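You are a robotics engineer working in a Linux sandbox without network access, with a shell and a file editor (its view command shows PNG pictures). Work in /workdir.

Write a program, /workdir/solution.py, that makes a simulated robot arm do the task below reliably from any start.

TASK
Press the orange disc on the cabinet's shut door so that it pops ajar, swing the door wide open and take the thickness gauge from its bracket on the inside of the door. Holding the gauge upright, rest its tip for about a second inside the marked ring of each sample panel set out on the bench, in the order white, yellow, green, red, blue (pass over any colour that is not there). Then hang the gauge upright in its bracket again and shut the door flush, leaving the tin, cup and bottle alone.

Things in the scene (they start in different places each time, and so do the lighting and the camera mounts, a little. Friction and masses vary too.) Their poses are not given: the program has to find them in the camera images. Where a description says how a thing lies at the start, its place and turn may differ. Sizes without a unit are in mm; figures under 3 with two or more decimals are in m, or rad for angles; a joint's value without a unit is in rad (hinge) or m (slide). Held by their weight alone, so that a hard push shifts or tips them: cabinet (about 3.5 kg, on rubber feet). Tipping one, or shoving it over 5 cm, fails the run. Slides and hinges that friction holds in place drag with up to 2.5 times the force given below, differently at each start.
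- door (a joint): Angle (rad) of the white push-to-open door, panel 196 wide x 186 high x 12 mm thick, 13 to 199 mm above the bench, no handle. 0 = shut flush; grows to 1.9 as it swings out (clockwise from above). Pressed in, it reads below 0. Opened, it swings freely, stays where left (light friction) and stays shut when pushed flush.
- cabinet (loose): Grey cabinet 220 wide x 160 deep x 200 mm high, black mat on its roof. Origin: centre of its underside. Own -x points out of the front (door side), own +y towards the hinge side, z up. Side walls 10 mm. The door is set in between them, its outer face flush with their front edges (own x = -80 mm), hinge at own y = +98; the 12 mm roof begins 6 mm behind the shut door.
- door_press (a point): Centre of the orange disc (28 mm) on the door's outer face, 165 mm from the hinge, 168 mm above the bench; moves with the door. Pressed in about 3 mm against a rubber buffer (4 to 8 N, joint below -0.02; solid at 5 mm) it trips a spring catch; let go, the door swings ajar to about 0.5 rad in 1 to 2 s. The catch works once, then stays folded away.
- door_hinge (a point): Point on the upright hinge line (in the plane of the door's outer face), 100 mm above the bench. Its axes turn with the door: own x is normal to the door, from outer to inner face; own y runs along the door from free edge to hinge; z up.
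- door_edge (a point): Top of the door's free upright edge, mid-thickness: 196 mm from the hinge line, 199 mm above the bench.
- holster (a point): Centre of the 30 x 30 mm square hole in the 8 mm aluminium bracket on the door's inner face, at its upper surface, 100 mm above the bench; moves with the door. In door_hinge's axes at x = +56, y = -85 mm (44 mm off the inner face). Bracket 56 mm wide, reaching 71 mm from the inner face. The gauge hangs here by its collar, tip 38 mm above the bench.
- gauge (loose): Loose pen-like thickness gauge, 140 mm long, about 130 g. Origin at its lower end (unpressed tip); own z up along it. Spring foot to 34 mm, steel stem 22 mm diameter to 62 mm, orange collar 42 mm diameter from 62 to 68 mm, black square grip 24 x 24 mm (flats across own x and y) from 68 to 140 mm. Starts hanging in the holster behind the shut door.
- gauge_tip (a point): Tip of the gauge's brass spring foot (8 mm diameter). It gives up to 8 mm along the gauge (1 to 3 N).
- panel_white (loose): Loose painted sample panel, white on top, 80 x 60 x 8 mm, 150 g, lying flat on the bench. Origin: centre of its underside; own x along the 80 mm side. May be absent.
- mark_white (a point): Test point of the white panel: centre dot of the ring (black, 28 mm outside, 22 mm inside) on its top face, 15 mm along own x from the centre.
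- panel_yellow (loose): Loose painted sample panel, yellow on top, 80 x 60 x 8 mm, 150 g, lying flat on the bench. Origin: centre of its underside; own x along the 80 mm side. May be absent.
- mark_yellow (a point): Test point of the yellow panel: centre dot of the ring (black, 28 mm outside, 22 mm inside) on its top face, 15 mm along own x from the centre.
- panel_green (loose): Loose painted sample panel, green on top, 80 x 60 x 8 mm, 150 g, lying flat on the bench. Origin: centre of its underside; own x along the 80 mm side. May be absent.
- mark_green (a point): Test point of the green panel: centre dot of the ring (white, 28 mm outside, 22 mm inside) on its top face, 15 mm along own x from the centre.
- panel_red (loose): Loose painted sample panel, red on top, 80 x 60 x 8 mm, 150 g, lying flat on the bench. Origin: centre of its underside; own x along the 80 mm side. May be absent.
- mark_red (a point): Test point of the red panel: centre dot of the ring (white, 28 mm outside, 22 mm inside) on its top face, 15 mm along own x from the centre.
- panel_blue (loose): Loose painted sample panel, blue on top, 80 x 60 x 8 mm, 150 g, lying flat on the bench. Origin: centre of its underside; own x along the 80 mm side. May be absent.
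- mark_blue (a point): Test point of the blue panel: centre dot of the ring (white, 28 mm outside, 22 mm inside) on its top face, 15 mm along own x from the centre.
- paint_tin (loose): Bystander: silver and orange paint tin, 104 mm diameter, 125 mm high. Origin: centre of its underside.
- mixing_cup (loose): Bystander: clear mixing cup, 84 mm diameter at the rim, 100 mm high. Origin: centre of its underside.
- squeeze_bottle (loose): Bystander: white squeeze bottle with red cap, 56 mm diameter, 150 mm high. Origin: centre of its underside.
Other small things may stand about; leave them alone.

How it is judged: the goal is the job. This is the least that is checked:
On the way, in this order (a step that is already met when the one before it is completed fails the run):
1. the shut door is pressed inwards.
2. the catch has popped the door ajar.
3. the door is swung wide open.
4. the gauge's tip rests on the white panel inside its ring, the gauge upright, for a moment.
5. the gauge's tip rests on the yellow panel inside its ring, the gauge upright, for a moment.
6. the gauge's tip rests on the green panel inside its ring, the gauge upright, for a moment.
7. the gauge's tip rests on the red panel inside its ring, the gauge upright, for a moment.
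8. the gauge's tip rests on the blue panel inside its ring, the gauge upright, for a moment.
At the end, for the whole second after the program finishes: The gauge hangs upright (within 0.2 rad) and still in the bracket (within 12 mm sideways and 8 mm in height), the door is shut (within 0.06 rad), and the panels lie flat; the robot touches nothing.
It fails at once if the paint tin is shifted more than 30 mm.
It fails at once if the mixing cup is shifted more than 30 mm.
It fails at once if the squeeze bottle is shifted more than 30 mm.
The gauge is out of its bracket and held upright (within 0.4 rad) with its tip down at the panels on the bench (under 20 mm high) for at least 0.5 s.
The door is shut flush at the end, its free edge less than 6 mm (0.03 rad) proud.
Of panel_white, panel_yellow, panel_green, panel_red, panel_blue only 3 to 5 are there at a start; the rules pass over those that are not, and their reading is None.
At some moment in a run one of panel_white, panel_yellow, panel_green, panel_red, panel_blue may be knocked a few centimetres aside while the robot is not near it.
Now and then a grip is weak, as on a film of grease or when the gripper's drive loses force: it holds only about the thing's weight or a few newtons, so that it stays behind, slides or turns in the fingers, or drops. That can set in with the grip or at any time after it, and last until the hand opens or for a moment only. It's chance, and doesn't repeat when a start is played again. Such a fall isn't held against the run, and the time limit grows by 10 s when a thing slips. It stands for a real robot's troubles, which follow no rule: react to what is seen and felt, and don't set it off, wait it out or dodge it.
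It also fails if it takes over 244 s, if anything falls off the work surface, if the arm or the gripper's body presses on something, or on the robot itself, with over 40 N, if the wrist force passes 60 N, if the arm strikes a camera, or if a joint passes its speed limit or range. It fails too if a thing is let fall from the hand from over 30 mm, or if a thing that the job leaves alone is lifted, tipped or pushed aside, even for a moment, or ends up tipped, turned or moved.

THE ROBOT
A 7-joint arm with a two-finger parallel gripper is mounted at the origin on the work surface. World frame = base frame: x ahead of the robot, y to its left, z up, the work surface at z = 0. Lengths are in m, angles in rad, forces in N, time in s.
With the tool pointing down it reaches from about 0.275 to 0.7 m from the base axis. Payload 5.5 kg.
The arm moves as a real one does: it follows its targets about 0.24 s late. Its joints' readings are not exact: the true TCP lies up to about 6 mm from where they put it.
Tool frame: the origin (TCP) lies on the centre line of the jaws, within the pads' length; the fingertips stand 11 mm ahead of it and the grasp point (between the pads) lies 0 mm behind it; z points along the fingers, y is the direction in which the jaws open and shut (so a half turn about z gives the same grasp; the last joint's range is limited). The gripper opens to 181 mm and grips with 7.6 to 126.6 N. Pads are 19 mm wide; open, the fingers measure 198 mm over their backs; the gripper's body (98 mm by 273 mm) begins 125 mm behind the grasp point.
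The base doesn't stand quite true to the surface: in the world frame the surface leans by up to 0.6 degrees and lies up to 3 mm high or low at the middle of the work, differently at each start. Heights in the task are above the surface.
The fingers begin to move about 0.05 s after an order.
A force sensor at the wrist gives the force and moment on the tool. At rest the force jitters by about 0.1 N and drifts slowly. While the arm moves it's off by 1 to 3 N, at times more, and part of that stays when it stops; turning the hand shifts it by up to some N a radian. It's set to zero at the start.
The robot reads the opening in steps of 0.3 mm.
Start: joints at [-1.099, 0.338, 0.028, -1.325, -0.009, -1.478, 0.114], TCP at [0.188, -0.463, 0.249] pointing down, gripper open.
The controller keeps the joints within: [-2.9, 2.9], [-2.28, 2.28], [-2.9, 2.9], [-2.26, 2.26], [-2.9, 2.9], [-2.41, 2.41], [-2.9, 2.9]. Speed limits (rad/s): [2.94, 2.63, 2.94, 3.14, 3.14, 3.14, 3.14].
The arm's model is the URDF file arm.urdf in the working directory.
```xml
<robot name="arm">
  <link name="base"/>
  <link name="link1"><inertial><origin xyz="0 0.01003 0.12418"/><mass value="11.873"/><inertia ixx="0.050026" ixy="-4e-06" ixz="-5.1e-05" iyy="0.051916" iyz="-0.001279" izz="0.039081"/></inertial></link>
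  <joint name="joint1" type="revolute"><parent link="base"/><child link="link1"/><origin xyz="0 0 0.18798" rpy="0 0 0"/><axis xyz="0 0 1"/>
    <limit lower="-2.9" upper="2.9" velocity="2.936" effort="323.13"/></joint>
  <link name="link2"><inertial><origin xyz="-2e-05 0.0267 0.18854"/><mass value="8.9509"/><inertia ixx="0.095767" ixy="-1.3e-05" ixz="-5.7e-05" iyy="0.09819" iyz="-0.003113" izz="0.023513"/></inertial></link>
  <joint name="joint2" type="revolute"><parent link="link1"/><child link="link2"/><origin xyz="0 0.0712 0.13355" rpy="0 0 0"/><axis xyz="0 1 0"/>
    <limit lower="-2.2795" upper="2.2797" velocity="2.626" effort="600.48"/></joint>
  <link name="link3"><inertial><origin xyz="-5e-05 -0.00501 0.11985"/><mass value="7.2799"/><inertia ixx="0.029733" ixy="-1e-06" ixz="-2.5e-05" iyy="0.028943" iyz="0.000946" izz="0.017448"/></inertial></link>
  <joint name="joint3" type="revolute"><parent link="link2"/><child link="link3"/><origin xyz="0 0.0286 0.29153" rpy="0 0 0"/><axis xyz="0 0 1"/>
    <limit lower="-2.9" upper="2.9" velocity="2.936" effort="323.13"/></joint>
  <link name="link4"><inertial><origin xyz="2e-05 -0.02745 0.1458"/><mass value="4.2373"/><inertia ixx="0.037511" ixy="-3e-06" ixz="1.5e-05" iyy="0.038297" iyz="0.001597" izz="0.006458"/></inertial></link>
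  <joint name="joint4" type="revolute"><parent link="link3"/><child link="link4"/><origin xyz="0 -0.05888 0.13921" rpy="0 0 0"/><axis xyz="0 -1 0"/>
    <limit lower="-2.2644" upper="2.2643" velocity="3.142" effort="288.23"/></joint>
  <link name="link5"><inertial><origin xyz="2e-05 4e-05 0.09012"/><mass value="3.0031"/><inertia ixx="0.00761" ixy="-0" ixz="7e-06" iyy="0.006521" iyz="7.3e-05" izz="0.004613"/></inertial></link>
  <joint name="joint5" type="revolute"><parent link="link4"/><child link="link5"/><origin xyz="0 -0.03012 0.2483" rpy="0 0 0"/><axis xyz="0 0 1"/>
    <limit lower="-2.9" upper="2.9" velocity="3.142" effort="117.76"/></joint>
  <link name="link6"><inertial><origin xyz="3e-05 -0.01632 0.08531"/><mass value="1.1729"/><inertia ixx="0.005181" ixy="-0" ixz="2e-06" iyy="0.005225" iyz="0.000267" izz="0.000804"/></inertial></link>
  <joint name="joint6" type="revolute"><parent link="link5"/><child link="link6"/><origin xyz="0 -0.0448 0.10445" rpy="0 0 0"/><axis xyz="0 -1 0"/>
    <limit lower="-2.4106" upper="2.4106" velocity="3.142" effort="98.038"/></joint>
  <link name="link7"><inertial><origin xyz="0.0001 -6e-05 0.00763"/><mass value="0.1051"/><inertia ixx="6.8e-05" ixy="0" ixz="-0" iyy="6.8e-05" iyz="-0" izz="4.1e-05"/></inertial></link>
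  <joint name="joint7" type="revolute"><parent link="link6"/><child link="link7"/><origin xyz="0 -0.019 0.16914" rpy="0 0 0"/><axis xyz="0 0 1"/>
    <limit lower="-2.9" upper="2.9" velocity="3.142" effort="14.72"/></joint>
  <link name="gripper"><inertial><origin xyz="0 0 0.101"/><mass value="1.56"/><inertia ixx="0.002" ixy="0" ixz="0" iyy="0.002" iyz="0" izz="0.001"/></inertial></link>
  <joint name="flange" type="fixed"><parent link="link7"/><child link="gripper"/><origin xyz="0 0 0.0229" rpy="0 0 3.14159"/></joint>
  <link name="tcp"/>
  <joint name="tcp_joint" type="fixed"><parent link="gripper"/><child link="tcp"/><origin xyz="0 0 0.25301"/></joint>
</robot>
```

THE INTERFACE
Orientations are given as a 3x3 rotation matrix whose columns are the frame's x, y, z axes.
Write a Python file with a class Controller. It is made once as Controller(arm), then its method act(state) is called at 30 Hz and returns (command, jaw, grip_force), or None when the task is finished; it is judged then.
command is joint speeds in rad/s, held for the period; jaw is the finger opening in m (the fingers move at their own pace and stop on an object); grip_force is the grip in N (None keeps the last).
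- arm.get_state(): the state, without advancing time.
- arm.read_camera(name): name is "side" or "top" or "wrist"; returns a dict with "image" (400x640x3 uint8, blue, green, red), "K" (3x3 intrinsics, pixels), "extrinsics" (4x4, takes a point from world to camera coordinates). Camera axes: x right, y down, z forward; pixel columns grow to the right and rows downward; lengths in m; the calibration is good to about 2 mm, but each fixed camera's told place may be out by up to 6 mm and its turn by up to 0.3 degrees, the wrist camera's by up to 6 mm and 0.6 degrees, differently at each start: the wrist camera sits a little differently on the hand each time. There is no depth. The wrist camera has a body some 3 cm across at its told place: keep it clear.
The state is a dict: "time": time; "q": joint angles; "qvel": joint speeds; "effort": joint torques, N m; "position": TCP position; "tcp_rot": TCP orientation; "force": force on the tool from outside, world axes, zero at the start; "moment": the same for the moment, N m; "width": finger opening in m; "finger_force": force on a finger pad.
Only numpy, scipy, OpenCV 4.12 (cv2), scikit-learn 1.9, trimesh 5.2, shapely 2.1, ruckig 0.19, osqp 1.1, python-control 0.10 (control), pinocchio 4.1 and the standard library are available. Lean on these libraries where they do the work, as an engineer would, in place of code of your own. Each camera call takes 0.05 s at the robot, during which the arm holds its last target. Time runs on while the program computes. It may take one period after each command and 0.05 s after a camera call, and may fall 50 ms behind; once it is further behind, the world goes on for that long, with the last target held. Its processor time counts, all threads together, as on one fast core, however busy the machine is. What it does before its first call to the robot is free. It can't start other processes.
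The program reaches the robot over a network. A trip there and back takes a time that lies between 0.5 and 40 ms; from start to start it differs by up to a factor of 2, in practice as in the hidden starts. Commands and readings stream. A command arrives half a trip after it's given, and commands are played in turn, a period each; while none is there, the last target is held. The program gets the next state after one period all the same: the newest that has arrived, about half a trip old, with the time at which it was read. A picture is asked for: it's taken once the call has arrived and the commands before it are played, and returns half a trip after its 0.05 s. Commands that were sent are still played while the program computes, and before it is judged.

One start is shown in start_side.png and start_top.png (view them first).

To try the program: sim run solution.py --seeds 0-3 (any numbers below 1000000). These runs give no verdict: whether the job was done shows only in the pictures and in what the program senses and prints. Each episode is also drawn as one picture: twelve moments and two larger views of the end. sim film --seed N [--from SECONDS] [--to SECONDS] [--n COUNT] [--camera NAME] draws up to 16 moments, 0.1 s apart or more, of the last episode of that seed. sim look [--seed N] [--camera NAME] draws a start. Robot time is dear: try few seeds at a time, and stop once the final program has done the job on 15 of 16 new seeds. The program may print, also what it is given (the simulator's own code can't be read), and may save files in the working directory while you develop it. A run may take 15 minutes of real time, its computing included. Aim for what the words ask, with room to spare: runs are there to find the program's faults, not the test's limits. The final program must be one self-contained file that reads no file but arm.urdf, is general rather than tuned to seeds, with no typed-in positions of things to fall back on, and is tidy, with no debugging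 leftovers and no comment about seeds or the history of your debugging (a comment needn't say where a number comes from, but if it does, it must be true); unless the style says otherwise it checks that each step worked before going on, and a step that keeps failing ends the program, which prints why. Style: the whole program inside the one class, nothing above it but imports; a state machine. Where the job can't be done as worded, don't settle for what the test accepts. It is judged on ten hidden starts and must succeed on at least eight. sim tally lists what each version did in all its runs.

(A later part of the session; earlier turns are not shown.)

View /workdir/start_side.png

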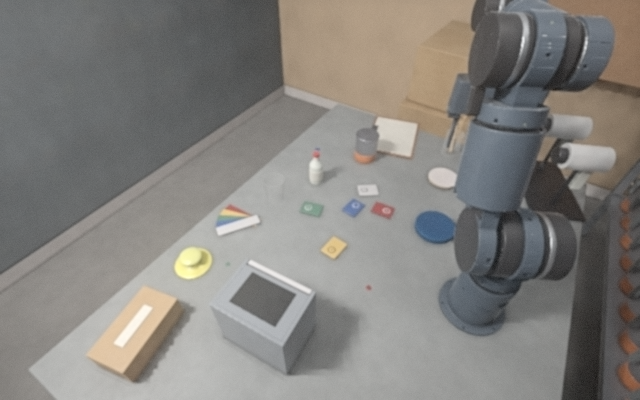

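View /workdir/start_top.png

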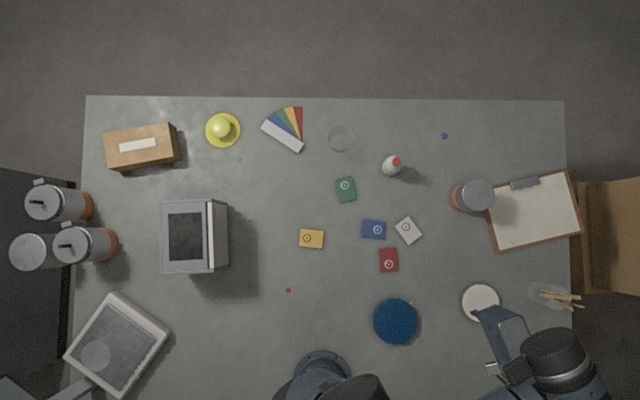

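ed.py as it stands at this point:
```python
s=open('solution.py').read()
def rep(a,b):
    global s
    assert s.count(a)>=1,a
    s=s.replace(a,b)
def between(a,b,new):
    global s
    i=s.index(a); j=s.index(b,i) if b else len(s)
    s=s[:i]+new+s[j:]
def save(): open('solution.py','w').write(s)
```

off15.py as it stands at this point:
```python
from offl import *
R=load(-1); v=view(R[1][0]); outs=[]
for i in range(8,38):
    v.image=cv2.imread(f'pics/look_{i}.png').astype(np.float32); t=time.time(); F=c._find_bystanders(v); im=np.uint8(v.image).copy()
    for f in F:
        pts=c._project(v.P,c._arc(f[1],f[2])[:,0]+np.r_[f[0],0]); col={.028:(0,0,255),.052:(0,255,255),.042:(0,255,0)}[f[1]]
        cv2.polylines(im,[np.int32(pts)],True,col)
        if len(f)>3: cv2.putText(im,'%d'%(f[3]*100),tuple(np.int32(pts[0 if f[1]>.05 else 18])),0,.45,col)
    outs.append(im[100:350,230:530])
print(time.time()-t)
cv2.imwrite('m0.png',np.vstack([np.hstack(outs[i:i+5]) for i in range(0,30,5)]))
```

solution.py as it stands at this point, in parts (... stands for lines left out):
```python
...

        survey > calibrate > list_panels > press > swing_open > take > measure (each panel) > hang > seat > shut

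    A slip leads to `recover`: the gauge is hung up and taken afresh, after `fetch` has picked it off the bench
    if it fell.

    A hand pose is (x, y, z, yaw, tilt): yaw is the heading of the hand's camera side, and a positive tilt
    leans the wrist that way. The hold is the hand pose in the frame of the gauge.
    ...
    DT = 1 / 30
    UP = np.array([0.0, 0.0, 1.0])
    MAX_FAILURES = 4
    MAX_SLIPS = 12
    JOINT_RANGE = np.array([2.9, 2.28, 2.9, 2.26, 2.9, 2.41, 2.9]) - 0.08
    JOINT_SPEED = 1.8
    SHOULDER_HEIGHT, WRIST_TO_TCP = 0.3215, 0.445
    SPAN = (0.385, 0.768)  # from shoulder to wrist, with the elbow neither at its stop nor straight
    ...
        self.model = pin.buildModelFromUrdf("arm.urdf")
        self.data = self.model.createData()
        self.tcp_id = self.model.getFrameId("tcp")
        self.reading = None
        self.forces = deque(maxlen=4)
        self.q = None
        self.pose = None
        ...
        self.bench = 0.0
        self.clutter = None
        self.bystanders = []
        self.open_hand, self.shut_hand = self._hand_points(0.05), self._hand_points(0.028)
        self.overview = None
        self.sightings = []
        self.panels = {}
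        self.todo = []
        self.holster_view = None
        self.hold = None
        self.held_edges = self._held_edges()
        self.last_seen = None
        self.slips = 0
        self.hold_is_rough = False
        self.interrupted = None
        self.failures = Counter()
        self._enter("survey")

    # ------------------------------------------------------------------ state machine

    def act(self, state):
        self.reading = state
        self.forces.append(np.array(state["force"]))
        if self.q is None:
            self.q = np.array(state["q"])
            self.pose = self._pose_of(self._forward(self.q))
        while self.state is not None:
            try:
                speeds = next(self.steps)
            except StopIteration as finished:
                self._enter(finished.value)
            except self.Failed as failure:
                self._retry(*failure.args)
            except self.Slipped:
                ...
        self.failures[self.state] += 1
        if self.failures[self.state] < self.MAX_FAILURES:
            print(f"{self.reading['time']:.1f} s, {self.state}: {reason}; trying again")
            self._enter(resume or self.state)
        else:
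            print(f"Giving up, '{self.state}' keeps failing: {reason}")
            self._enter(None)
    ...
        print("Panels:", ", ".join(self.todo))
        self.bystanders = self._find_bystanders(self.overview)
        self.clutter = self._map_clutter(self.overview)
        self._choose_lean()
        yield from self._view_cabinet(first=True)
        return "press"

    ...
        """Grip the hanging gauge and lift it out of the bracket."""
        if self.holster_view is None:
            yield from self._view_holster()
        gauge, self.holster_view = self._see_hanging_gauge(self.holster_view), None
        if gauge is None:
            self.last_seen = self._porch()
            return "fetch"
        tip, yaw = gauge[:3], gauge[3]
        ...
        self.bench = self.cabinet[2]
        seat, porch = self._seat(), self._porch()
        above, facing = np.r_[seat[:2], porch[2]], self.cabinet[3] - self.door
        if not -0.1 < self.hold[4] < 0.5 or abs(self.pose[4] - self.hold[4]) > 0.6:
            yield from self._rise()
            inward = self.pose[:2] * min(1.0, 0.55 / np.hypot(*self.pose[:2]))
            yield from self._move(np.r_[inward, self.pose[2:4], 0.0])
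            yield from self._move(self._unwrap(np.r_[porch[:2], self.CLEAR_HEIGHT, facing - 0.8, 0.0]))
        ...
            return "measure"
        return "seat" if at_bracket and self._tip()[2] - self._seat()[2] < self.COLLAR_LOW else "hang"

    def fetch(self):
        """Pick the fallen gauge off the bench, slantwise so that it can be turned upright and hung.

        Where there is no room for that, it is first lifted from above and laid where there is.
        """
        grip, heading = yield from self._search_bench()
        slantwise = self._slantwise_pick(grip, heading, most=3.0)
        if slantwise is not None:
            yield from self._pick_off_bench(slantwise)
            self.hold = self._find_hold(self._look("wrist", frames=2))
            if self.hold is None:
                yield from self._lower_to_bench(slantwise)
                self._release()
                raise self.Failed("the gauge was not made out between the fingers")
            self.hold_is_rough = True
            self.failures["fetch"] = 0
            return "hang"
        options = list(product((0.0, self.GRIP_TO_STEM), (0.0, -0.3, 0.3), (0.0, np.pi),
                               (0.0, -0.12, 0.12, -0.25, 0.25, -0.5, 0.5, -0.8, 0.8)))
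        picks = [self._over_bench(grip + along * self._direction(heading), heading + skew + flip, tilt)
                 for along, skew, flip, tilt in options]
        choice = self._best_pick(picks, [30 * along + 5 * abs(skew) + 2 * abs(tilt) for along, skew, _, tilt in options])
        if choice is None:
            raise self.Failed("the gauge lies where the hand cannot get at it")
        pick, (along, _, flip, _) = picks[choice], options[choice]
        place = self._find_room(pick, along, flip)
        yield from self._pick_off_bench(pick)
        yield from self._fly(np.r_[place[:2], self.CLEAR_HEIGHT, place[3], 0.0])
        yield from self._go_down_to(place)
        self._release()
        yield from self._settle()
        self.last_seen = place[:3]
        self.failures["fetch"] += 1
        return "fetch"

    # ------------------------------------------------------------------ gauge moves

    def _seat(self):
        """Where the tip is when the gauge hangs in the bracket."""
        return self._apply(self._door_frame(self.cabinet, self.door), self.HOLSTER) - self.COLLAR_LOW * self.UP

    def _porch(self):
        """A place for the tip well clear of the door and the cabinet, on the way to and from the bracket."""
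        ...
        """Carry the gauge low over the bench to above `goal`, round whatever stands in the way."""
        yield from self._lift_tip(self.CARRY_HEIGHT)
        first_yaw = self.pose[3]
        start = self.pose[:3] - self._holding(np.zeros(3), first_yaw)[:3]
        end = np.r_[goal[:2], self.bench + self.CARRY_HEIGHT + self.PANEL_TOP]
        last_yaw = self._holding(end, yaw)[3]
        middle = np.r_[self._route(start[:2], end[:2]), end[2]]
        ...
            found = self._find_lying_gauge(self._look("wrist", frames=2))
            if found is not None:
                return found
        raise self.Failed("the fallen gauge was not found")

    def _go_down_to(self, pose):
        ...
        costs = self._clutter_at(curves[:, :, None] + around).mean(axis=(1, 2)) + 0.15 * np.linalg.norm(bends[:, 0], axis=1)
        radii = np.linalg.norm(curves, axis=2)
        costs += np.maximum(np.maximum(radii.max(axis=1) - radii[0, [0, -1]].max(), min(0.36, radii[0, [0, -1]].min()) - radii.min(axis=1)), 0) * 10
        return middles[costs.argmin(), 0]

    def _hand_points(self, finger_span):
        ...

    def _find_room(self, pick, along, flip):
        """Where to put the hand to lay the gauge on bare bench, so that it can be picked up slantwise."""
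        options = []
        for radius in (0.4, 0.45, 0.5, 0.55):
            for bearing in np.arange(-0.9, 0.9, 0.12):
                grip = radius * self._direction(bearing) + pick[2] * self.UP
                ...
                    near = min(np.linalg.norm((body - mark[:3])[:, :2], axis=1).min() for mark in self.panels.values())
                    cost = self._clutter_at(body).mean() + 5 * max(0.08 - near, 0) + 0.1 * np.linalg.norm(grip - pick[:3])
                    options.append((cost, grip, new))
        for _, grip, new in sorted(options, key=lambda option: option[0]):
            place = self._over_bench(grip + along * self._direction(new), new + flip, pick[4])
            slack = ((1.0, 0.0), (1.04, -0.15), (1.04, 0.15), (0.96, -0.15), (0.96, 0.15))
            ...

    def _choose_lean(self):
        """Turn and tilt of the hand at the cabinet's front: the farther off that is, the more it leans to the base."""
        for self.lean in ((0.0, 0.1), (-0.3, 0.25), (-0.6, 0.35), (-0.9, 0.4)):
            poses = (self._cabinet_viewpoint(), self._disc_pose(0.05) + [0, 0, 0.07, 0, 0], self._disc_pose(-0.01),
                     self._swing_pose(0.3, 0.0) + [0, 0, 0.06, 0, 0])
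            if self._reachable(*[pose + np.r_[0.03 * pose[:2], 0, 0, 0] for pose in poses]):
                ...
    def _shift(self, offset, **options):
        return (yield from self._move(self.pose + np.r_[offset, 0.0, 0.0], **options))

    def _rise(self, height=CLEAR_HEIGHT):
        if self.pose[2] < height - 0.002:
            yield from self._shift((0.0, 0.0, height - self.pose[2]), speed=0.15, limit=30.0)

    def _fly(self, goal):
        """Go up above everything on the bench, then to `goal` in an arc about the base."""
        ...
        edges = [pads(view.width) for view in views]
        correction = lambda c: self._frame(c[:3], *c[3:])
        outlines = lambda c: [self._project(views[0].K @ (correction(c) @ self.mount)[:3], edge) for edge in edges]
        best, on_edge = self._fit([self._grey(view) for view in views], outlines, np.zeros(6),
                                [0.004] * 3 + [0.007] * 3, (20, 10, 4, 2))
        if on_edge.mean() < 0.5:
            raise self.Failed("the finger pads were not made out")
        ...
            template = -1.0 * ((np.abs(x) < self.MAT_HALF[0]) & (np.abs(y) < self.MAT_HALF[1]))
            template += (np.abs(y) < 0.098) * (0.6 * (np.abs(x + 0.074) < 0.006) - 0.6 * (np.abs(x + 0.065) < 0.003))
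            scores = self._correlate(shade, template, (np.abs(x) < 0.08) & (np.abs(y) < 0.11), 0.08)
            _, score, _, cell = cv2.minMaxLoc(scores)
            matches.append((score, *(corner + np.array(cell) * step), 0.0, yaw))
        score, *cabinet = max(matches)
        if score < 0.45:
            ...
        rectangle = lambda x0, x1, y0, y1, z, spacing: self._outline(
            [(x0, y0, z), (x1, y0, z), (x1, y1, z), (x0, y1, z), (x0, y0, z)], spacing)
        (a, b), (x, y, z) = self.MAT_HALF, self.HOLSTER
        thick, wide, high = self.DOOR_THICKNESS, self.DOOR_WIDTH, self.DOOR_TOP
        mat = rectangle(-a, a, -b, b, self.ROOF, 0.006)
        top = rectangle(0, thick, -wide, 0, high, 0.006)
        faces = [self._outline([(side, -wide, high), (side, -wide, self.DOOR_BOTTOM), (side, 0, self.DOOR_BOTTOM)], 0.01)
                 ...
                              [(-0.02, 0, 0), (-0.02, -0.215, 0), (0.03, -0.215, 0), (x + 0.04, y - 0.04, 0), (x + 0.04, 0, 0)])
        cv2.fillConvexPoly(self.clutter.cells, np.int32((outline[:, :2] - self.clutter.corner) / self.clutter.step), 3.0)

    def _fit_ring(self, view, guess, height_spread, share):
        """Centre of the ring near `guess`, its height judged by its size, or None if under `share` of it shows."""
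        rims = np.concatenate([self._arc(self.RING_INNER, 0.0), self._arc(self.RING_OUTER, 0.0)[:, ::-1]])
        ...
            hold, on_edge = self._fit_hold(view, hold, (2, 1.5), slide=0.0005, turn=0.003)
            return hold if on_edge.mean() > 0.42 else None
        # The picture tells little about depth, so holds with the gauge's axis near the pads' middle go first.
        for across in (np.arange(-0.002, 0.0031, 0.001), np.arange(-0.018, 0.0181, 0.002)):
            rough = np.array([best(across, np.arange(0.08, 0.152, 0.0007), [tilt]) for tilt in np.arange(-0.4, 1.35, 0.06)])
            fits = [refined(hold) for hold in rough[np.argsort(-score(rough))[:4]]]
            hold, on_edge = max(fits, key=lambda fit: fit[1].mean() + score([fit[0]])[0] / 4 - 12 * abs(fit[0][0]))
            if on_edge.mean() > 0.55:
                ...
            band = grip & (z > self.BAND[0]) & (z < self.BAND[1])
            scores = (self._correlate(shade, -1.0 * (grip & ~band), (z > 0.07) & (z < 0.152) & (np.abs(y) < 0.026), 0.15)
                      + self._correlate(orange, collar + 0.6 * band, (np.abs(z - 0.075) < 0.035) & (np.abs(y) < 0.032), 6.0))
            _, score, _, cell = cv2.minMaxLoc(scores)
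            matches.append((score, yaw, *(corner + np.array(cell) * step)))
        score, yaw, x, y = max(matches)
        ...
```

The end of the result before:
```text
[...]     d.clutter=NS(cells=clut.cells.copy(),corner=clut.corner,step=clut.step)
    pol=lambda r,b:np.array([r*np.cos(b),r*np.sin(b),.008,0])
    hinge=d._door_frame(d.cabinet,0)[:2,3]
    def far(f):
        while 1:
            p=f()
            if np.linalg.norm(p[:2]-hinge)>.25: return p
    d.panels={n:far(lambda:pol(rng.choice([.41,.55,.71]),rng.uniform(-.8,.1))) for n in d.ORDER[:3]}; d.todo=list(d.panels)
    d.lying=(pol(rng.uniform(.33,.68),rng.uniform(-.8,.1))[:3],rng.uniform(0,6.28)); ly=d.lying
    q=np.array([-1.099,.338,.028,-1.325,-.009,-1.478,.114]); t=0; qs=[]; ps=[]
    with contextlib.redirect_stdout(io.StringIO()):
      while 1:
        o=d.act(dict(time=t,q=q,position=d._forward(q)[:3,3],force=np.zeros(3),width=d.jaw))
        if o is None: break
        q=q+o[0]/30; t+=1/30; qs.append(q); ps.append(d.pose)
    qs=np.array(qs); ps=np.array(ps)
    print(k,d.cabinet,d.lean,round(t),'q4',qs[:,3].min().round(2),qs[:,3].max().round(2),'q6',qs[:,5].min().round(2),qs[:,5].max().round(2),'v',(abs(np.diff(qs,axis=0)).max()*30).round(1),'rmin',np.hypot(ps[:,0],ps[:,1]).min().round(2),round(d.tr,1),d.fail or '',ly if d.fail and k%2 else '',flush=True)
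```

```bash
cd /workdir && sed -n 1104,1128p solution.py; awk 'length>120{print FILENAME":"NR": "$0}' solution.py; cat drop2.py slide.py; sim tally
```

```text

    def _map_clutter(self, view):
        """Map of the bench, 0 where it is bare or holds a panel and up to 1 at the edges of other things."""
        step = 0.004
        plan, corner = self._plan_view(view, (0.4, 0.0), (0.6, 0.8), 0.02, step)
        shade = np.log(np.maximum(plan, 0) + 20)
        edges = np.linalg.norm(cv2.GaussianBlur(shade, (0, 0), 0.8) - cv2.GaussianBlur(shade, (0, 0), 2.0), axis=2)
        cells = np.clip((edges / np.median(edges) - 3) / 5, 0, 1)
        for mark in self.panels.values():
            centre = self._apply(self._frame(mark[:3], mark[3]), (-self.MARK_OFFSET, 0, 0))[:2]
            box = cv2.boxPoints(((centre - corner) / step, np.add(self.PANEL_HALF, 0.016) * 2 / step, np.degrees(mark[3])))
            cv2.fillConvexPoly(cells, np.int32(box.round()), 0)
        for place, radius, _ in self.bystanders:
            cv2.circle(cells, np.int32((place - corner) / step), round(radius / step), 1.0, cv2.FILLED)
        return SimpleNamespace(cells=ndimage.maximum_filter(cv2.blur(cells, (3, 3)), 5), corner=corner, step=step)

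    def _find_bystanders(self, view):
        """(place, radius, height) of whatever looks like the bottle's red cap or the rim of the tin or the cup."""
        step = 0.002
        plan, corner = self._plan_view(view, *self.FIELD, self.BOTTLE[1] - 0.008, step)
        blue, green, red = cv2.split(cv2.GaussianBlur(plan, (0, 0), 1.0))
        _, _, stats, centres = cv2.connectedComponentsWithStats(np.uint8((red > 1.2 * green) & (red - green > 2 * (green - blue))))
        sizes = stats[:, [cv2.CC_STAT_WIDTH, cv2.CC_STAT_HEIGHT]] * step
        found = [(corner + cell * step, *self.BOTTLE) for cell in centres[((sizes > 0.017) & (sizes < 0.045)).all(axis=1)]]
        for (radius, height), clear, least in ((self.TIN, False, 0.59), (self.CUP, True, 0.24)):
solution.py:274:         yield from self._move(self._holding(above, self._choose_yaw([above, seat], facing, np.arange(-1.9, 0.5, 0.1))), speed=0.2)
solution.py:365:         choice = self._best_pick(picks, [30 * along + 5 * abs(skew) + 2 * abs(tilt) for along, skew, _, tilt in options])
solution.py:546:         costs = self._clutter_at(curves[:, :, None] + around).mean(axis=(1, 2)) + 0.15 * np.linalg.norm(bends[:, 0], axis=1)
solution.py:548:         costs += np.maximum(np.maximum(radii.max(axis=1) - radii[0, [0, -1]].max(), min(0.36, radii[0, [0, -1]].min()) - radii.min(axis=1)), 0) * 10
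solution.py:569:             return np.any((points[:, :2] > low).all(axis=1) & (points[:, :2] < high).all(axis=1) & (points[:, 2] < self.ROOF + 0.008))
solution.py:610:                     body = self._apply(self._frame(grip, new), [(x, y, 0) for x in (-0.04, 0, 0.05, 0.11) for y in (-0.03, 0.03)])
solution.py:612:                     cost = self._clutter_at(body).mean() + 5 * max(0.08 - near, 0) + 0.1 * np.linalg.norm(grip - pick[:3])
solution.py:651:         yield from self._fly(self._at(self._door_frame(self.cabinet, self.door), (0.05, self.HOLSTER[1], 0.245), 0.0, 0.15))
solution.py:973:             offset = offsets[peak] + np.clip(0.25 * (before - after) / np.minimum(before - 2 * top + after, -1e-3), -0.5, 0.5)
solution.py:984:             change = least_squares(lambda c: np.r_[cauchy(misses(guess + c * spread) / noise), c], change, max_nfev=15).x
solution.py:1033:         faces = [self._outline([(side, -wide, high), (side, -wide, self.DOOR_BOTTOM), (side, 0, self.DOOR_BOTTOM)], 0.01)
solution.py:1058:         """Rings in view, as (score, colour, rough (x, y, z, yaw)); the score is nil unless one sits on a painted panel."""
solution.py:1064:         ring = np.exp(-((radius - (self.RING_INNER + self.RING_OUTER) / 2) / 0.0025) ** 2) + np.exp(-(radius / 0.003) ** 2)
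solution.py:1076:             return self._sample(tint, np.clip(np.dstack([points.real, points.imag]) + cell, 0, np.subtract(tint.shape[1::-1], 2)))
solution.py:1101:             if score > 0.88 and colour not in panels and all(np.linalg.norm((mark - other)[:2]) > 0.035 for other in panels.values()):
solution.py:1114:             box = cv2.boxPoints(((centre - corner) / step, np.add(self.PANEL_HALF, 0.016) * 2 / step, np.degrees(mark[3])))
solution.py:1125:         _, _, stats, centres = cv2.connectedComponentsWithStats(np.uint8((red > 1.2 * green) & (red - green > 2 * (green - blue))))
solution.py:1127:         found = [(corner + cell * step, *self.BOTTLE) for cell in centres[((sizes > 0.017) & (sizes < 0.045)).all(axis=1)]]
solution.py:1136:             scores = sum(cv2.filter2D(np.float32(part(doubled)), -1, np.float32(part(rim))) for part in (np.real, np.imag))
solution.py:1138:                 shade, size = np.log(cv2.GaussianBlur(np.maximum(plan, 0), (0, 0), 2.0) + 10), (round(2.4 * radius / step),) * 2
solution.py:1139:                 scores -= np.sqrt(np.maximum(cv2.blur(shade ** 2, size) - cv2.blur(shade, size) ** 2, 0).sum(axis=2)) * 1.8
solution.py:1142:         return [thing for thing in found if all(np.linalg.norm(thing[0] - mark[:2]) > 0.045 for mark in self.panels.values())]
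solution.py:1148:                               [(-0.02, 0, 0), (-0.02, -0.215, 0), (0.03, -0.215, 0), (x + 0.04, y - 0.04, 0), (x + 0.04, 0, 0)])
solution.py:1149:         cv2.fillConvexPoly(self.clutter.cells, np.int32((outline[:, :2] - self.clutter.corner) / self.clutter.step), 3.0)
solution.py:1196:         return self._fit([colour, colour, colour[..., 2].copy()], outlines, guess, (shift, 0.001, slide, 1e-3, turn), reaches)
solution.py:1223:             rough = np.array([best(across, np.arange(0.08, 0.152, 0.0007), [tilt]) for tilt in np.arange(-0.4, 1.35, 0.06)])
solution.py:1258:             scores = (self._correlate(shade, -1.0 * (grip & ~band), (z > 0.07) & (z < 0.152) & (np.abs(y) < 0.026), 0.15)
solution.py:1259:                       + self._correlate(orange, collar + 0.6 * band, (np.abs(z - 0.075) < 0.035) & (np.abs(y) < 0.032), 6.0))
import sys; sys.path.insert(0,'/workdir')
import drop
class Controller(drop.Controller):
    PLAN=[('take',0,8.0,.03,12)]
import sys; sys.path.insert(0,'/workdir')
import drop
class Controller(drop.Controller):
    PLAN=[('take',0,4.3,.0255,45),('measure',1,1.5,.0246,6),('measure',2,1.5,.0246,10),('seat',0,1.5,.0246,5)]
version 1, probe.py: 2 runs, on seeds 0-1; peak wrist force 0 N, highest fall 0 mm, largest shift of a thing to be left alone 0 mm
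version 2, ex1.py: 1 runs, on seeds 0; peak wrist force 9 N, highest fall 0 mm, largest shift of a thing to be left alone 0 mm
version 3, ex2.py: 1 runs, on seeds 3; peak wrist force 9 N, highest fall 0 mm, largest shift of a thing to be left alone 0 mm
version 4, dev.py: 2 runs, on seeds 4-5; peak wrist force 10 N, highest fall 0 mm, largest shift of a thing to be left alone 0 mm
version 5, drop.py: 3 runs, on seeds 6-7; peak wrist force 41 N, highest fall 34 mm, largest shift of a thing to be left alone 5 mm
version 6, drop.py: 2 runs, on seeds 7; peak wrist force 67 N, highest fall 27 mm, largest shift of a thing to be left alone 6 mm
version 7, dev.py: 4 runs, on seeds 100-103; peak wrist force 9 N, highest fall 0 mm, largest shift of a thing to be left alone 0 mm
version 8, slide.py: 3 runs, on seeds 8-9; peak wrist force 41 N, highest fall 56 mm, largest shift of a thing to be left alone 0 mm
version 9, drop2.py: 1 runs, on seeds 10; peak wrist force 9 N, highest fall 90 mm, largest shift of a thing to be left alone 0 mm
The program as it stands hasn't run.
```

```bash
cd /workdir && cp solution.py solution_v9.bak && cat > e1.py <<'EOF'
from ed import *
between("        self.reading = None\n", "        self._enter(\"survey\")", '''        self.open_hand, self.shut_hand = self._hand_points(0.05), self._hand_points(0.028)
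        self.held_edges = self._held_edges()

        self.reading = None  # the newest state of the robot
        self.forces = deque(maxlen=4)
        self.q = self.pose = None  # the arm's target
        self.jaw = self.FULL_OPEN
        self.mount = None  # from the tool to the wrist camera, as told
        self.correction = np.eye(4)  # from the told wrist camera to the true one

        self.overview = None  # the top camera's picture at the start
        self.cabinet = None  # x, y, z, yaw
        self.door = 0.0
        self.lean = None  # turn and tilt of the hand at the cabinet's front
        self.holster_view = None
        self.bench = 0.0  # height of the bench where the hand works
        self.clutter = None
        self.bystanders = []
        self.sightings = []
        self.panels = {}  # x, y, z, yaw of each colour's mark
        self.todo = []  # colours still to be gauged

        self.hold = None  # None while the hand is empty
        self.hold_is_rough = False
        self.last_seen = None  # where a lost gauge is looked for
        self.slips = self.relocations = 0
        self.interrupted = None  # the state that a slip broke off
        self.failures = Counter()
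''')
rep('''    A slip leads to `recover`: the gauge is hung up and taken afresh, after `fetch` has picked it off the bench
    if it fell.
''','''    A slip leads to `recover`: the gauge is hung up and taken afresh. If it fell, `fetch` first picks it off the
    bench, after `relocate` has moved it to where there is room, should that be needed.
''')
rep("        self.last_seen = None  # where a lost gauge is looked for\n","        self.last_seen = None  # where a lost gauge is looked for\n        self.lying = None  # a point on the fallen gauge's grip, and its tip's heading\n")
rep("        self._choose_lean()\n","        self.lean = self._choose_lean()\n") if False else None
rep('''        gauge, self.holster_view = self._see_hanging_gauge(self.holster_view), None
        if gauge is None:
''','''        gauge = self._see_hanging_gauge(self.holster_view)
        if gauge is None:
            yield from self._view_holster()
            gauge = self._see_hanging_gauge(self.holster_view)
        self.holster_view = None
        if gauge is None:
''')
rep('''        yield from self._move(self._holding(above, self._choose_yaw([above, seat], facing, np.arange(-1.9, 0.5, 0.1))), speed=0.2)
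''','''        yaw = self._choose_yaw([above, seat], facing, np.arange(-1.9, 0.5, 0.1))
        yield from self._move(self._holding(above, yaw), speed=0.2)
''')
rep('''        if not -0.1 < self.hold[4] < 0.5 or abs(self.pose[4] - self.hold[4]) > 0.6:
            yield from self._rise()
''','''        askew = not -0.1 < self.hold[4] < 0.5 or abs(self.pose[4] - self.hold[4]) > 0.6
        if askew:  # turning the gauge upright takes room, so that is done high up
            yield from self._rise()
''')
between("    def fetch(self):","    # ------------------------------------------------------------------ gauge moves",'''    def fetch(self):
        """Pick the fallen gauge off the bench, slantwise so that it can be turned upright and hung."""
        self.lying = yield from self._search_bench()
        pick = self._slantwise_pick(*self.lying, most=3.0)
        if pick is None:
            return "relocate"
        yield from self._pick_off_bench(pick)
        self.hold = self._find_hold(self._look("wrist", frames=2))
        if self.hold is None:
            yield from self._lower_to_bench(pick)
            self._release()
            raise self.Failed("the gauge was not made out between the fingers")
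        self.hold_is_rough = True
        return "hang"

    def relocate(self):
        """Lift the fallen gauge from above and lay it where there is room to pick it up slantwise."""
        self.relocations += 1
        if self.relocations > self.MAX_FAILURES:
            print("Giving up, the fallen gauge cannot be brought to where it can be picked up")
            return None
        grip, heading = self.lying
        options = list(product((0.0, self.GRIP_TO_STEM), (0.0, -0.3, 0.3), (0.0, np.pi),
                               (0.0, -0.12, 0.12, -0.25, 0.25, -0.5, 0.5, -0.8, 0.8)))
        picks = [self._over_bench(grip + along * self._direction(heading), heading + skew + flip, tilt)
                 for along, skew, flip, tilt in options]
        penalties = [30 * along + 5 * abs(skew) + 2 * abs(tilt) for along, skew, _, tilt in options]
        choice = self._best_pick(picks, penalties)
        if choice is None:
            raise self.Failed("the gauge lies where the hand cannot get at it")
        pick, (along, _, flip, _) = picks[choice], options[choice]
        place = self._find_room(pick, along, flip)
        yield from self._pick_off_bench(pick)
        yield from self._fly(np.r_[place[:2], self.CLEAR_HEIGHT, place[3], 0.0])
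        yield from self._go_down_to(place)
        self._release()
        yield from self._settle()
        self.last_seen = place[:3]
        return "fetch"

''')
rep('''            self._enter(resume or self.state)
''','''            self._enter(resume or self.RESUME.get(self.state, self.state))
''')
rep('''    MAX_SLIPS = 12
''','''    MAX_SLIPS = 12
    RESUME = {"relocate": "fetch"}  # states that are tried again from an earlier one
''')
rep('''raise self.Failed("the fallen gauge was not found")''','''raise self.Failed("the fallen gauge was not found", "take")''')
rep('''        start = self.pose[:3] - self._holding(np.zeros(3), first_yaw)[:3]
''','''        start = self.pose[:3] - self._apply(self._frame((0, 0, 0), first_yaw), self.hold[:3])
''')
between("        costs = self._clutter_at(curves[:, :, None] + around)","        return middles[costs.argmin(), 0]",'''        clutter = self._clutter_at(curves[:, :, None] + around).mean(axis=(1, 2))
        radii, ends = np.linalg.norm(curves, axis=2), np.linalg.norm([start, end], axis=1)
        too_far, too_near = radii.max(axis=1) - ends.max(), min(0.36, ends.min()) - radii.min(axis=1)
        out_of_reach = np.maximum(np.maximum(too_far, too_near), 0)
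        costs = clutter + 0.15 * np.linalg.norm(bends[:, 0], axis=1) + 10 * out_of_reach
''')
rep('''            return np.any((points[:, :2] > low).all(axis=1) & (points[:, :2] < high).all(axis=1) & (points[:, 2] < self.ROOF + 0.008))
''','''            inside = (points[:, :2] > low).all(axis=1) & (points[:, :2] < high).all(axis=1)
            return np.any(inside & (points[:, 2] < self.ROOF + 0.008))
''')
between('''        options = []
        for radius in (0.4, 0.45''',"        for _, grip, new in sorted(",'''        footprint = list(product((-0.04, 0.0, 0.05, 0.11), (-0.03, 0.03), [0.0]))
        marks = np.array(list(self.panels.values()))[:, None, :2]
        options = []
        for radius, bearing, turn in product((0.4, 0.45, 0.5, 0.55), np.arange(-0.9, 0.9, 0.12),
                                             np.arange(-2.4, 2.5, 0.4)):
            grip = radius * self._direction(bearing) + pick[2] * self.UP
            body = self._apply(self._frame(grip, bearing + turn), footprint)
            on_panel = max(0.08 - np.linalg.norm(body[:, :2] - marks, axis=2).min(), 0)
            cost = self._clutter_at(body).mean() + 5 * on_panel + 0.1 * np.linalg.norm(grip - pick[:3])
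            options.append((cost, grip, bearing + turn))
''')
between('''        for self.lean in ((0.0''',"            poses = (self._cabinet_viewpoint()",'''        for lean in ((0.0, 0.1), (-0.3, 0.25), (-0.6, 0.35), (-0.9, 0.4)):
            self.lean = lean
''')
rep('''        yield from self._fly(self._at(self._door_frame(self.cabinet, self.door), (0.05, self.HOLSTER[1], 0.245), 0.0, 0.15))
''','''        door = self._door_frame(self.cabinet, self.door)
        yield from self._fly(self._at(door, (0.05, self.HOLSTER[1], 0.245), 0.0, 0.15))
''')
rep('''    def _rise(self, height=CLEAR_HEIGHT):
        if self.pose[2] < height - 0.002:
            yield from self._shift((0.0, 0.0, height - self.pose[2]), speed=0.15, limit=30.0)
''','''    def _rise(self):
        if self.pose[2] < self.CLEAR_HEIGHT - 0.002:
            yield from self._shift((self.CLEAR_HEIGHT - self.pose[2]) * self.UP, speed=0.15, limit=30.0)
''')
rep('''            offset = offsets[peak] + np.clip(0.25 * (before - after) / np.minimum(before - 2 * top + after, -1e-3), -0.5, 0.5)
''','''            bend = np.minimum(before - 2 * top + after, -1e-3)
            offset = offsets[peak] + np.clip(0.25 * (before - after) / bend, -0.5, 0.5)
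''')
rep('''            change = least_squares(lambda c: np.r_[cauchy(misses(guess + c * spread) / noise), c], change, max_nfev=15).x
''','''            residuals = lambda c: np.r_[cauchy(misses(guess + c * spread) / noise), c]
            change = least_squares(residuals, change, max_nfev=15).x
''')
rep('''np.zeros(6),
                                [0.004]''','''np.zeros(6),
                                  [0.004]''')
rep('''        thick, wide, high = self.DOOR_THICKNESS, self.DOOR_WIDTH, self.DOOR_TOP
''','''        thick, wide, low, high = self.DOOR_THICKNESS, self.DOOR_WIDTH, self.DOOR_BOTTOM, self.DOOR_TOP
''')
rep('''        faces = [self._outline([(side, -wide, high), (side, -wide, self.DOOR_BOTTOM), (side, 0, self.DOOR_BOTTOM)], 0.01)
                 for side in (0, thick)]
''','''        faces = [self._outline([(side, -wide, high), (side, -wide, low), (side, 0, low)], 0.01) for side in (0, thick)]
''')
rep('''"""Rings in view, as (score, colour, rough (x, y, z, yaw)); the score is nil unless one sits on a painted panel."""''','''"""Rings in view, as (score, colour, rough (x, y, z, yaw)); the score is nil unless on a painted panel."""''')
rep('''        ring = np.exp(-((radius - (self.RING_INNER + self.RING_OUTER) / 2) / 0.0025) ** 2) + np.exp(-(radius / 0.003) ** 2)
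''','''        middle = (self.RING_INNER + self.RING_OUTER) / 2
        ring = np.exp(-((radius - middle) / 0.0025) ** 2) + np.exp(-(radius / 0.003) ** 2)
''')
rep('''            return self._sample(tint, np.clip(np.dstack([points.real, points.imag]) + cell, 0, np.subtract(tint.shape[1::-1], 2)))
''','''            cells = np.dstack([points.real, points.imag]) + cell
            return self._sample(tint, np.clip(cells, 0, np.subtract(tint.shape[1::-1], 2)))
''')
rep('''            if score > 0.88 and colour not in panels and all(np.linalg.norm((mark - other)[:2]) > 0.035 for other in panels.values()):
''','''            apart = all(np.linalg.norm((mark - other)[:2]) > 0.035 for other in panels.values())
            if score > 0.88 and colour not in panels and apart:
''')
rep('''            box = cv2.boxPoints(((centre - corner) / step, np.add(self.PANEL_HALF, 0.016) * 2 / step, np.degrees(mark[3])))
''','''            size = 2 * np.add(self.PANEL_HALF, 0.016)
            box = cv2.boxPoints(((centre - corner) / step, size / step, np.degrees(mark[3])))
''')
between("    def _find_bystanders(self, view):","    def _fit_ring(",'''    def _find_bystanders(self, view):
        """(place, radius, height) of whatever looks like the bottle, the tin or the cup."""
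        found = ([(place, *self.BOTTLE) for place in self._find_red_caps(view, self.BOTTLE[1] - 0.008)]
                 + [(place, *self.TIN) for place in self._find_rims(view, *self.TIN, least=0.59)]
                 + [(place, *self.CUP) for place in self._find_rims(view, *self.CUP, least=0.24, clear=True)])
        return [thing for thing in found
                if all(np.linalg.norm(thing[0] - mark[:2]) > 0.045 for mark in self.panels.values())]

    def _find_red_caps(self, view, height):
        step = 0.002
        plan, corner = self._plan_view(view, *self.FIELD, height, step)
        blue, green, red = cv2.split(cv2.GaussianBlur(plan, (0, 0), 1.0))
        reddish = (red > 1.2 * green) & (red - green > 2 * (green - blue))
        _, _, stats, centres = cv2.connectedComponentsWithStats(np.uint8(reddish))
        sizes = stats[:, [cv2.CC_STAT_WIDTH, cv2.CC_STAT_HEIGHT]] * step
        return corner + centres[((sizes > 0.017) & (sizes < 0.045)).all(axis=1)] * step

    def _find_rims(self, view, radius, height, least, clear=False):
        """Centres of the level circular edges of the given size that score over `least`."""
        step = 0.002
        plan, corner = self._plan_view(view, *self.FIELD, height, step)
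        down, across = np.gradient(cv2.GaussianBlur(plan.mean(axis=2), (0, 0), 1.2))
        doubled = (across + 1j * down) ** 2  # the same for a rising and a falling edge
        doubled /= np.abs(doubled) + 3 * np.median(np.abs(doubled))
        x, y = self._grid(radius + 0.01, step)
        weights = np.exp(-((np.hypot(x, y) - radius) / 0.003) ** 2)
        rim = np.exp(2j * np.arctan2(y, x)) * weights / weights.sum()
        scores = sum(cv2.filter2D(np.float32(part(doubled)), -1, np.float32(part(rim))) for part in (np.real, np.imag))
        if clear:  # the bench shows through, so that the picture varies little thereabouts
            shade = np.log(cv2.GaussianBlur(np.maximum(plan, 0), (0, 0), 2.0) + 10)
            window = (round(2.4 * radius / step),) * 2
            variance = np.maximum(cv2.blur(shade ** 2, window) - cv2.blur(shade, window) ** 2, 0)
            scores -= 1.8 * np.sqrt(variance.sum(axis=2))
        peaks = np.argwhere((scores > least) & (scores == ndimage.maximum_filter(scores, 30)))
        return corner + peaks[:, ::-1] * step

    def _map_door(self):
        """Add the open door and its bracket to the clutter."""
        x, y = self.HOLSTER[:2]
        outline = [(-0.02, 0, 0), (-0.02, -0.215, 0), (0.03, -0.215, 0), (x + 0.04, y - 0.04, 0), (x + 0.04, 0, 0)]
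        corners = self._apply(self._door_frame(self.cabinet, self.door), outline)[:, :2]
        cv2.fillConvexPoly(self.clutter.cells, np.int32((corners - self.clutter.corner) / self.clutter.step), 3.0)

''')
rep('''        return self._fit([colour, colour, colour[..., 2].copy()], outlines, guess, (shift, 0.001, slide, 1e-3, turn), reaches)
''','''        images = [colour, colour, colour[..., 2].copy()]
        return self._fit(images, outlines, guess, (shift, 0.001, slide, 1e-3, turn), reaches)
''')
rep('''        for across in (np.arange(-0.002, 0.0031, 0.001), np.arange(-0.018, 0.0181, 0.002)):
            rough = np.array([best(across, np.arange(0.08, 0.152, 0.0007), [tilt]) for tilt in np.arange(-0.4, 1.35, 0.06)])
''','''        along = np.arange(0.08, 0.152, 0.0007)
        for across in (np.arange(-0.002, 0.0031, 0.001), np.arange(-0.018, 0.0181, 0.002)):
            rough = np.array([best(across, along, [tilt]) for tilt in np.arange(-0.4, 1.35, 0.06)])
''')
between("            scores = (self._correlate(shade, -1.0 * (grip & ~band)","            _, score, _, cell = cv2.minMaxLoc(scores)\n            matches.append((score, yaw,",'''            about_grip = (z > 0.07) & (z < 0.152) & (np.abs(y) < 0.026)
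            about_collar = (np.abs(z - 0.075) < 0.035) & (np.abs(y) < 0.032)
            scores = (self._correlate(shade, -1.0 * (grip & ~band), about_grip, 0.15)
                      + self._correlate(orange, collar + 0.6 * band, about_collar, 6.0))
''')
save()
EOF
python3 e1.py && awk 'length>120{print FILENAME":"NR": "$0}' solution.py; python3 -m pyflakes solution.py 2>&1 | head; python3 off15.py 2>&1 | tail -4; python3 dry.py 0 24 2>&1 | cut -c1-200
```

```text
0.3861076831817627
0 [0.553  0.3783 0.     1.571 ] (-0.3, 0.25) 77 q4 -1.71 -0.44 q6 -1.98 -1.16 v 1.0 rmin 0.4 0  
1 [0.4952 0.3388 0.     1.851 ] (0.0, 0.1) 141 q4 -1.81 -0.37 q6 -2.25 -0.83 v 1.6 rmin 0.41 0.3  
2 [0.6222 0.2485 0.     1.291 ] (0.0, 0.1) 76 q4 -1.74 -0.41 q6 -2.04 -1.23 v 0.9 rmin 0.41 0  
3 [0.6222 0.2485 0.     1.291 ] (0.0, 0.1) 138 q4 -2.08 -0.35 q6 -2.24 -0.72 v 1.1 rmin 0.39 0.5  
4 [0.4422 0.5034 0.     1.851 ] (-0.3, 0.25) 78 q4 -1.74 -0.45 q6 -2.05 -0.94 v 1.3 rmin 0.43 0  
5 [0.4422 0.5034 0.     1.291 ] (0.0, 0.1) 144 q4 -1.91 -0.43 q6 -2.02 -0.89 v 1.2 rmin 0.39 0.3  
6 [0.4952 0.3388 0.     1.571 ] (0.0, 0.1) 75 q4 -1.89 -0.55 q6 -1.96 -1.21 v 1.2 rmin 0.36 0  
7 [0.553  0.3783 0.     1.851 ] (-0.6, 0.35) 69 q4 -2.04 -0.43 q6 -2.07 -0.59 v 1.8 rmin 0.41 0.2 ('fetch', 'the arm is at the end of its reach', 360, array([ 0.549 , -0.033 ,  0.24  ,  0.0699, -0.606
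8 [0.6222 0.2485 0.     1.291 ] (0.0, 0.1) 74 q4 -1.74 -0.41 q6 -2.04 -1.23 v 0.9 rmin 0.41 0  
9 [0.396  0.4508 0.     1.851 ] (0.0, 0.1) 64 q4 -2.02 -0.52 q6 -2.06 -0.77 v 1.8 rmin 0.41 0.4 ('fetch', 'the arm is at the end of its reach', 360, array([ 0.395 , -0.3066,  0.24  , -0.8573, -0.5092]
10 [0.4422 0.5034 0.     1.291 ] (0.0, 0.1) 78 q4 -1.79 -0.74 q6 -1.73 -0.93 v 1.1 rmin 0.36 0  
11 [0.5015 0.2003 0.     1.851 ] (0.0, 0.1) 118 q4 -1.71 -0.35 q6 -2.32 -1.05 v 1.7 rmin 0.41 0  
12 [0.5572 0.2226 0.     1.851 ] (-0.3, 0.25) 78 q4 -1.56 -0.39 q6 -2.1 -1.25 v 1.3 rmin 0.47 0  
13 [0.4422 0.5034 0.     1.851 ] (-0.3, 0.25) 147 q4 -2.08 -0.35 q6 -2.2 -0.84 v 1.6 rmin 0.33 0.2  
14 [0.3564 0.4057 0.     1.571 ] (0.0, 0.1) 73 q4 -2.09 -0.81 q6 -1.77 -1.07 v 1.0 rmin 0.26 0  
15 [0.4422 0.5034 0.     1.851 ] (-0.3, 0.25) 143 q4 -1.88 -0.35 q6 -2.2 -0.8 v 1.5 rmin 0.43 0.2  
16 [0.4952 0.3388 0.     1.851 ] (0.0, 0.1) 78 q4 -1.73 -0.59 q6 -1.96 -1.23 v 1.2 rmin 0.41 0  
17 [0.4422 0.5034 0.     1.291 ] (0.0, 0.1) 140 q4 -1.79 -0.8 q6 -2.02 -0.93 v 1.3 rmin 0.38 0.1  
18 [0.553  0.3783 0.     1.291 ] (0.0, 0.1) 78 q4 -1.8 -0.55 q6 -1.87 -1.12 v 1.2 rmin 0.39 0  
19 [0.4952 0.3388 0.     1.571 ] (0.0, 0.1) 140 q4 -1.89 -0.41 q6 -2.32 -0.87 v 1.3 rmin 0.36 0.3  
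20 [0.6222 0.2485 0.     1.291 ] (0.0, 0.1) 74 q4 -1.74 -0.41 q6 -2.04 -1.23 v 0.9 rmin 0.41 0  
21 [0.3564 0.4057 0.     1.571 ] (0.0, 0.1) 144 q4 -2.12 -0.89 q6 -2.08 -0.7 v 1.6 rmin 0.26 0.2  
22 [0.553  0.3783 0.     1.571 ] (-0.3, 0.25) 73 q4 -1.71 -0.44 q6 -1.98 -1.16 v 1.0 rmin 0.41 0  
23 [0.3564 0.4057 0.     1.571 ] (0.0, 0.1) 65 q4 -2.02 -0.84 q6 -1.75 -0.74 v 1.8 rmin 0.3 0.2 ('fetch', 'the arm is at the end of its reach', 360, array([ 0.5411, -0.0985,  0.24  , -0.4604, -0.5336]
```

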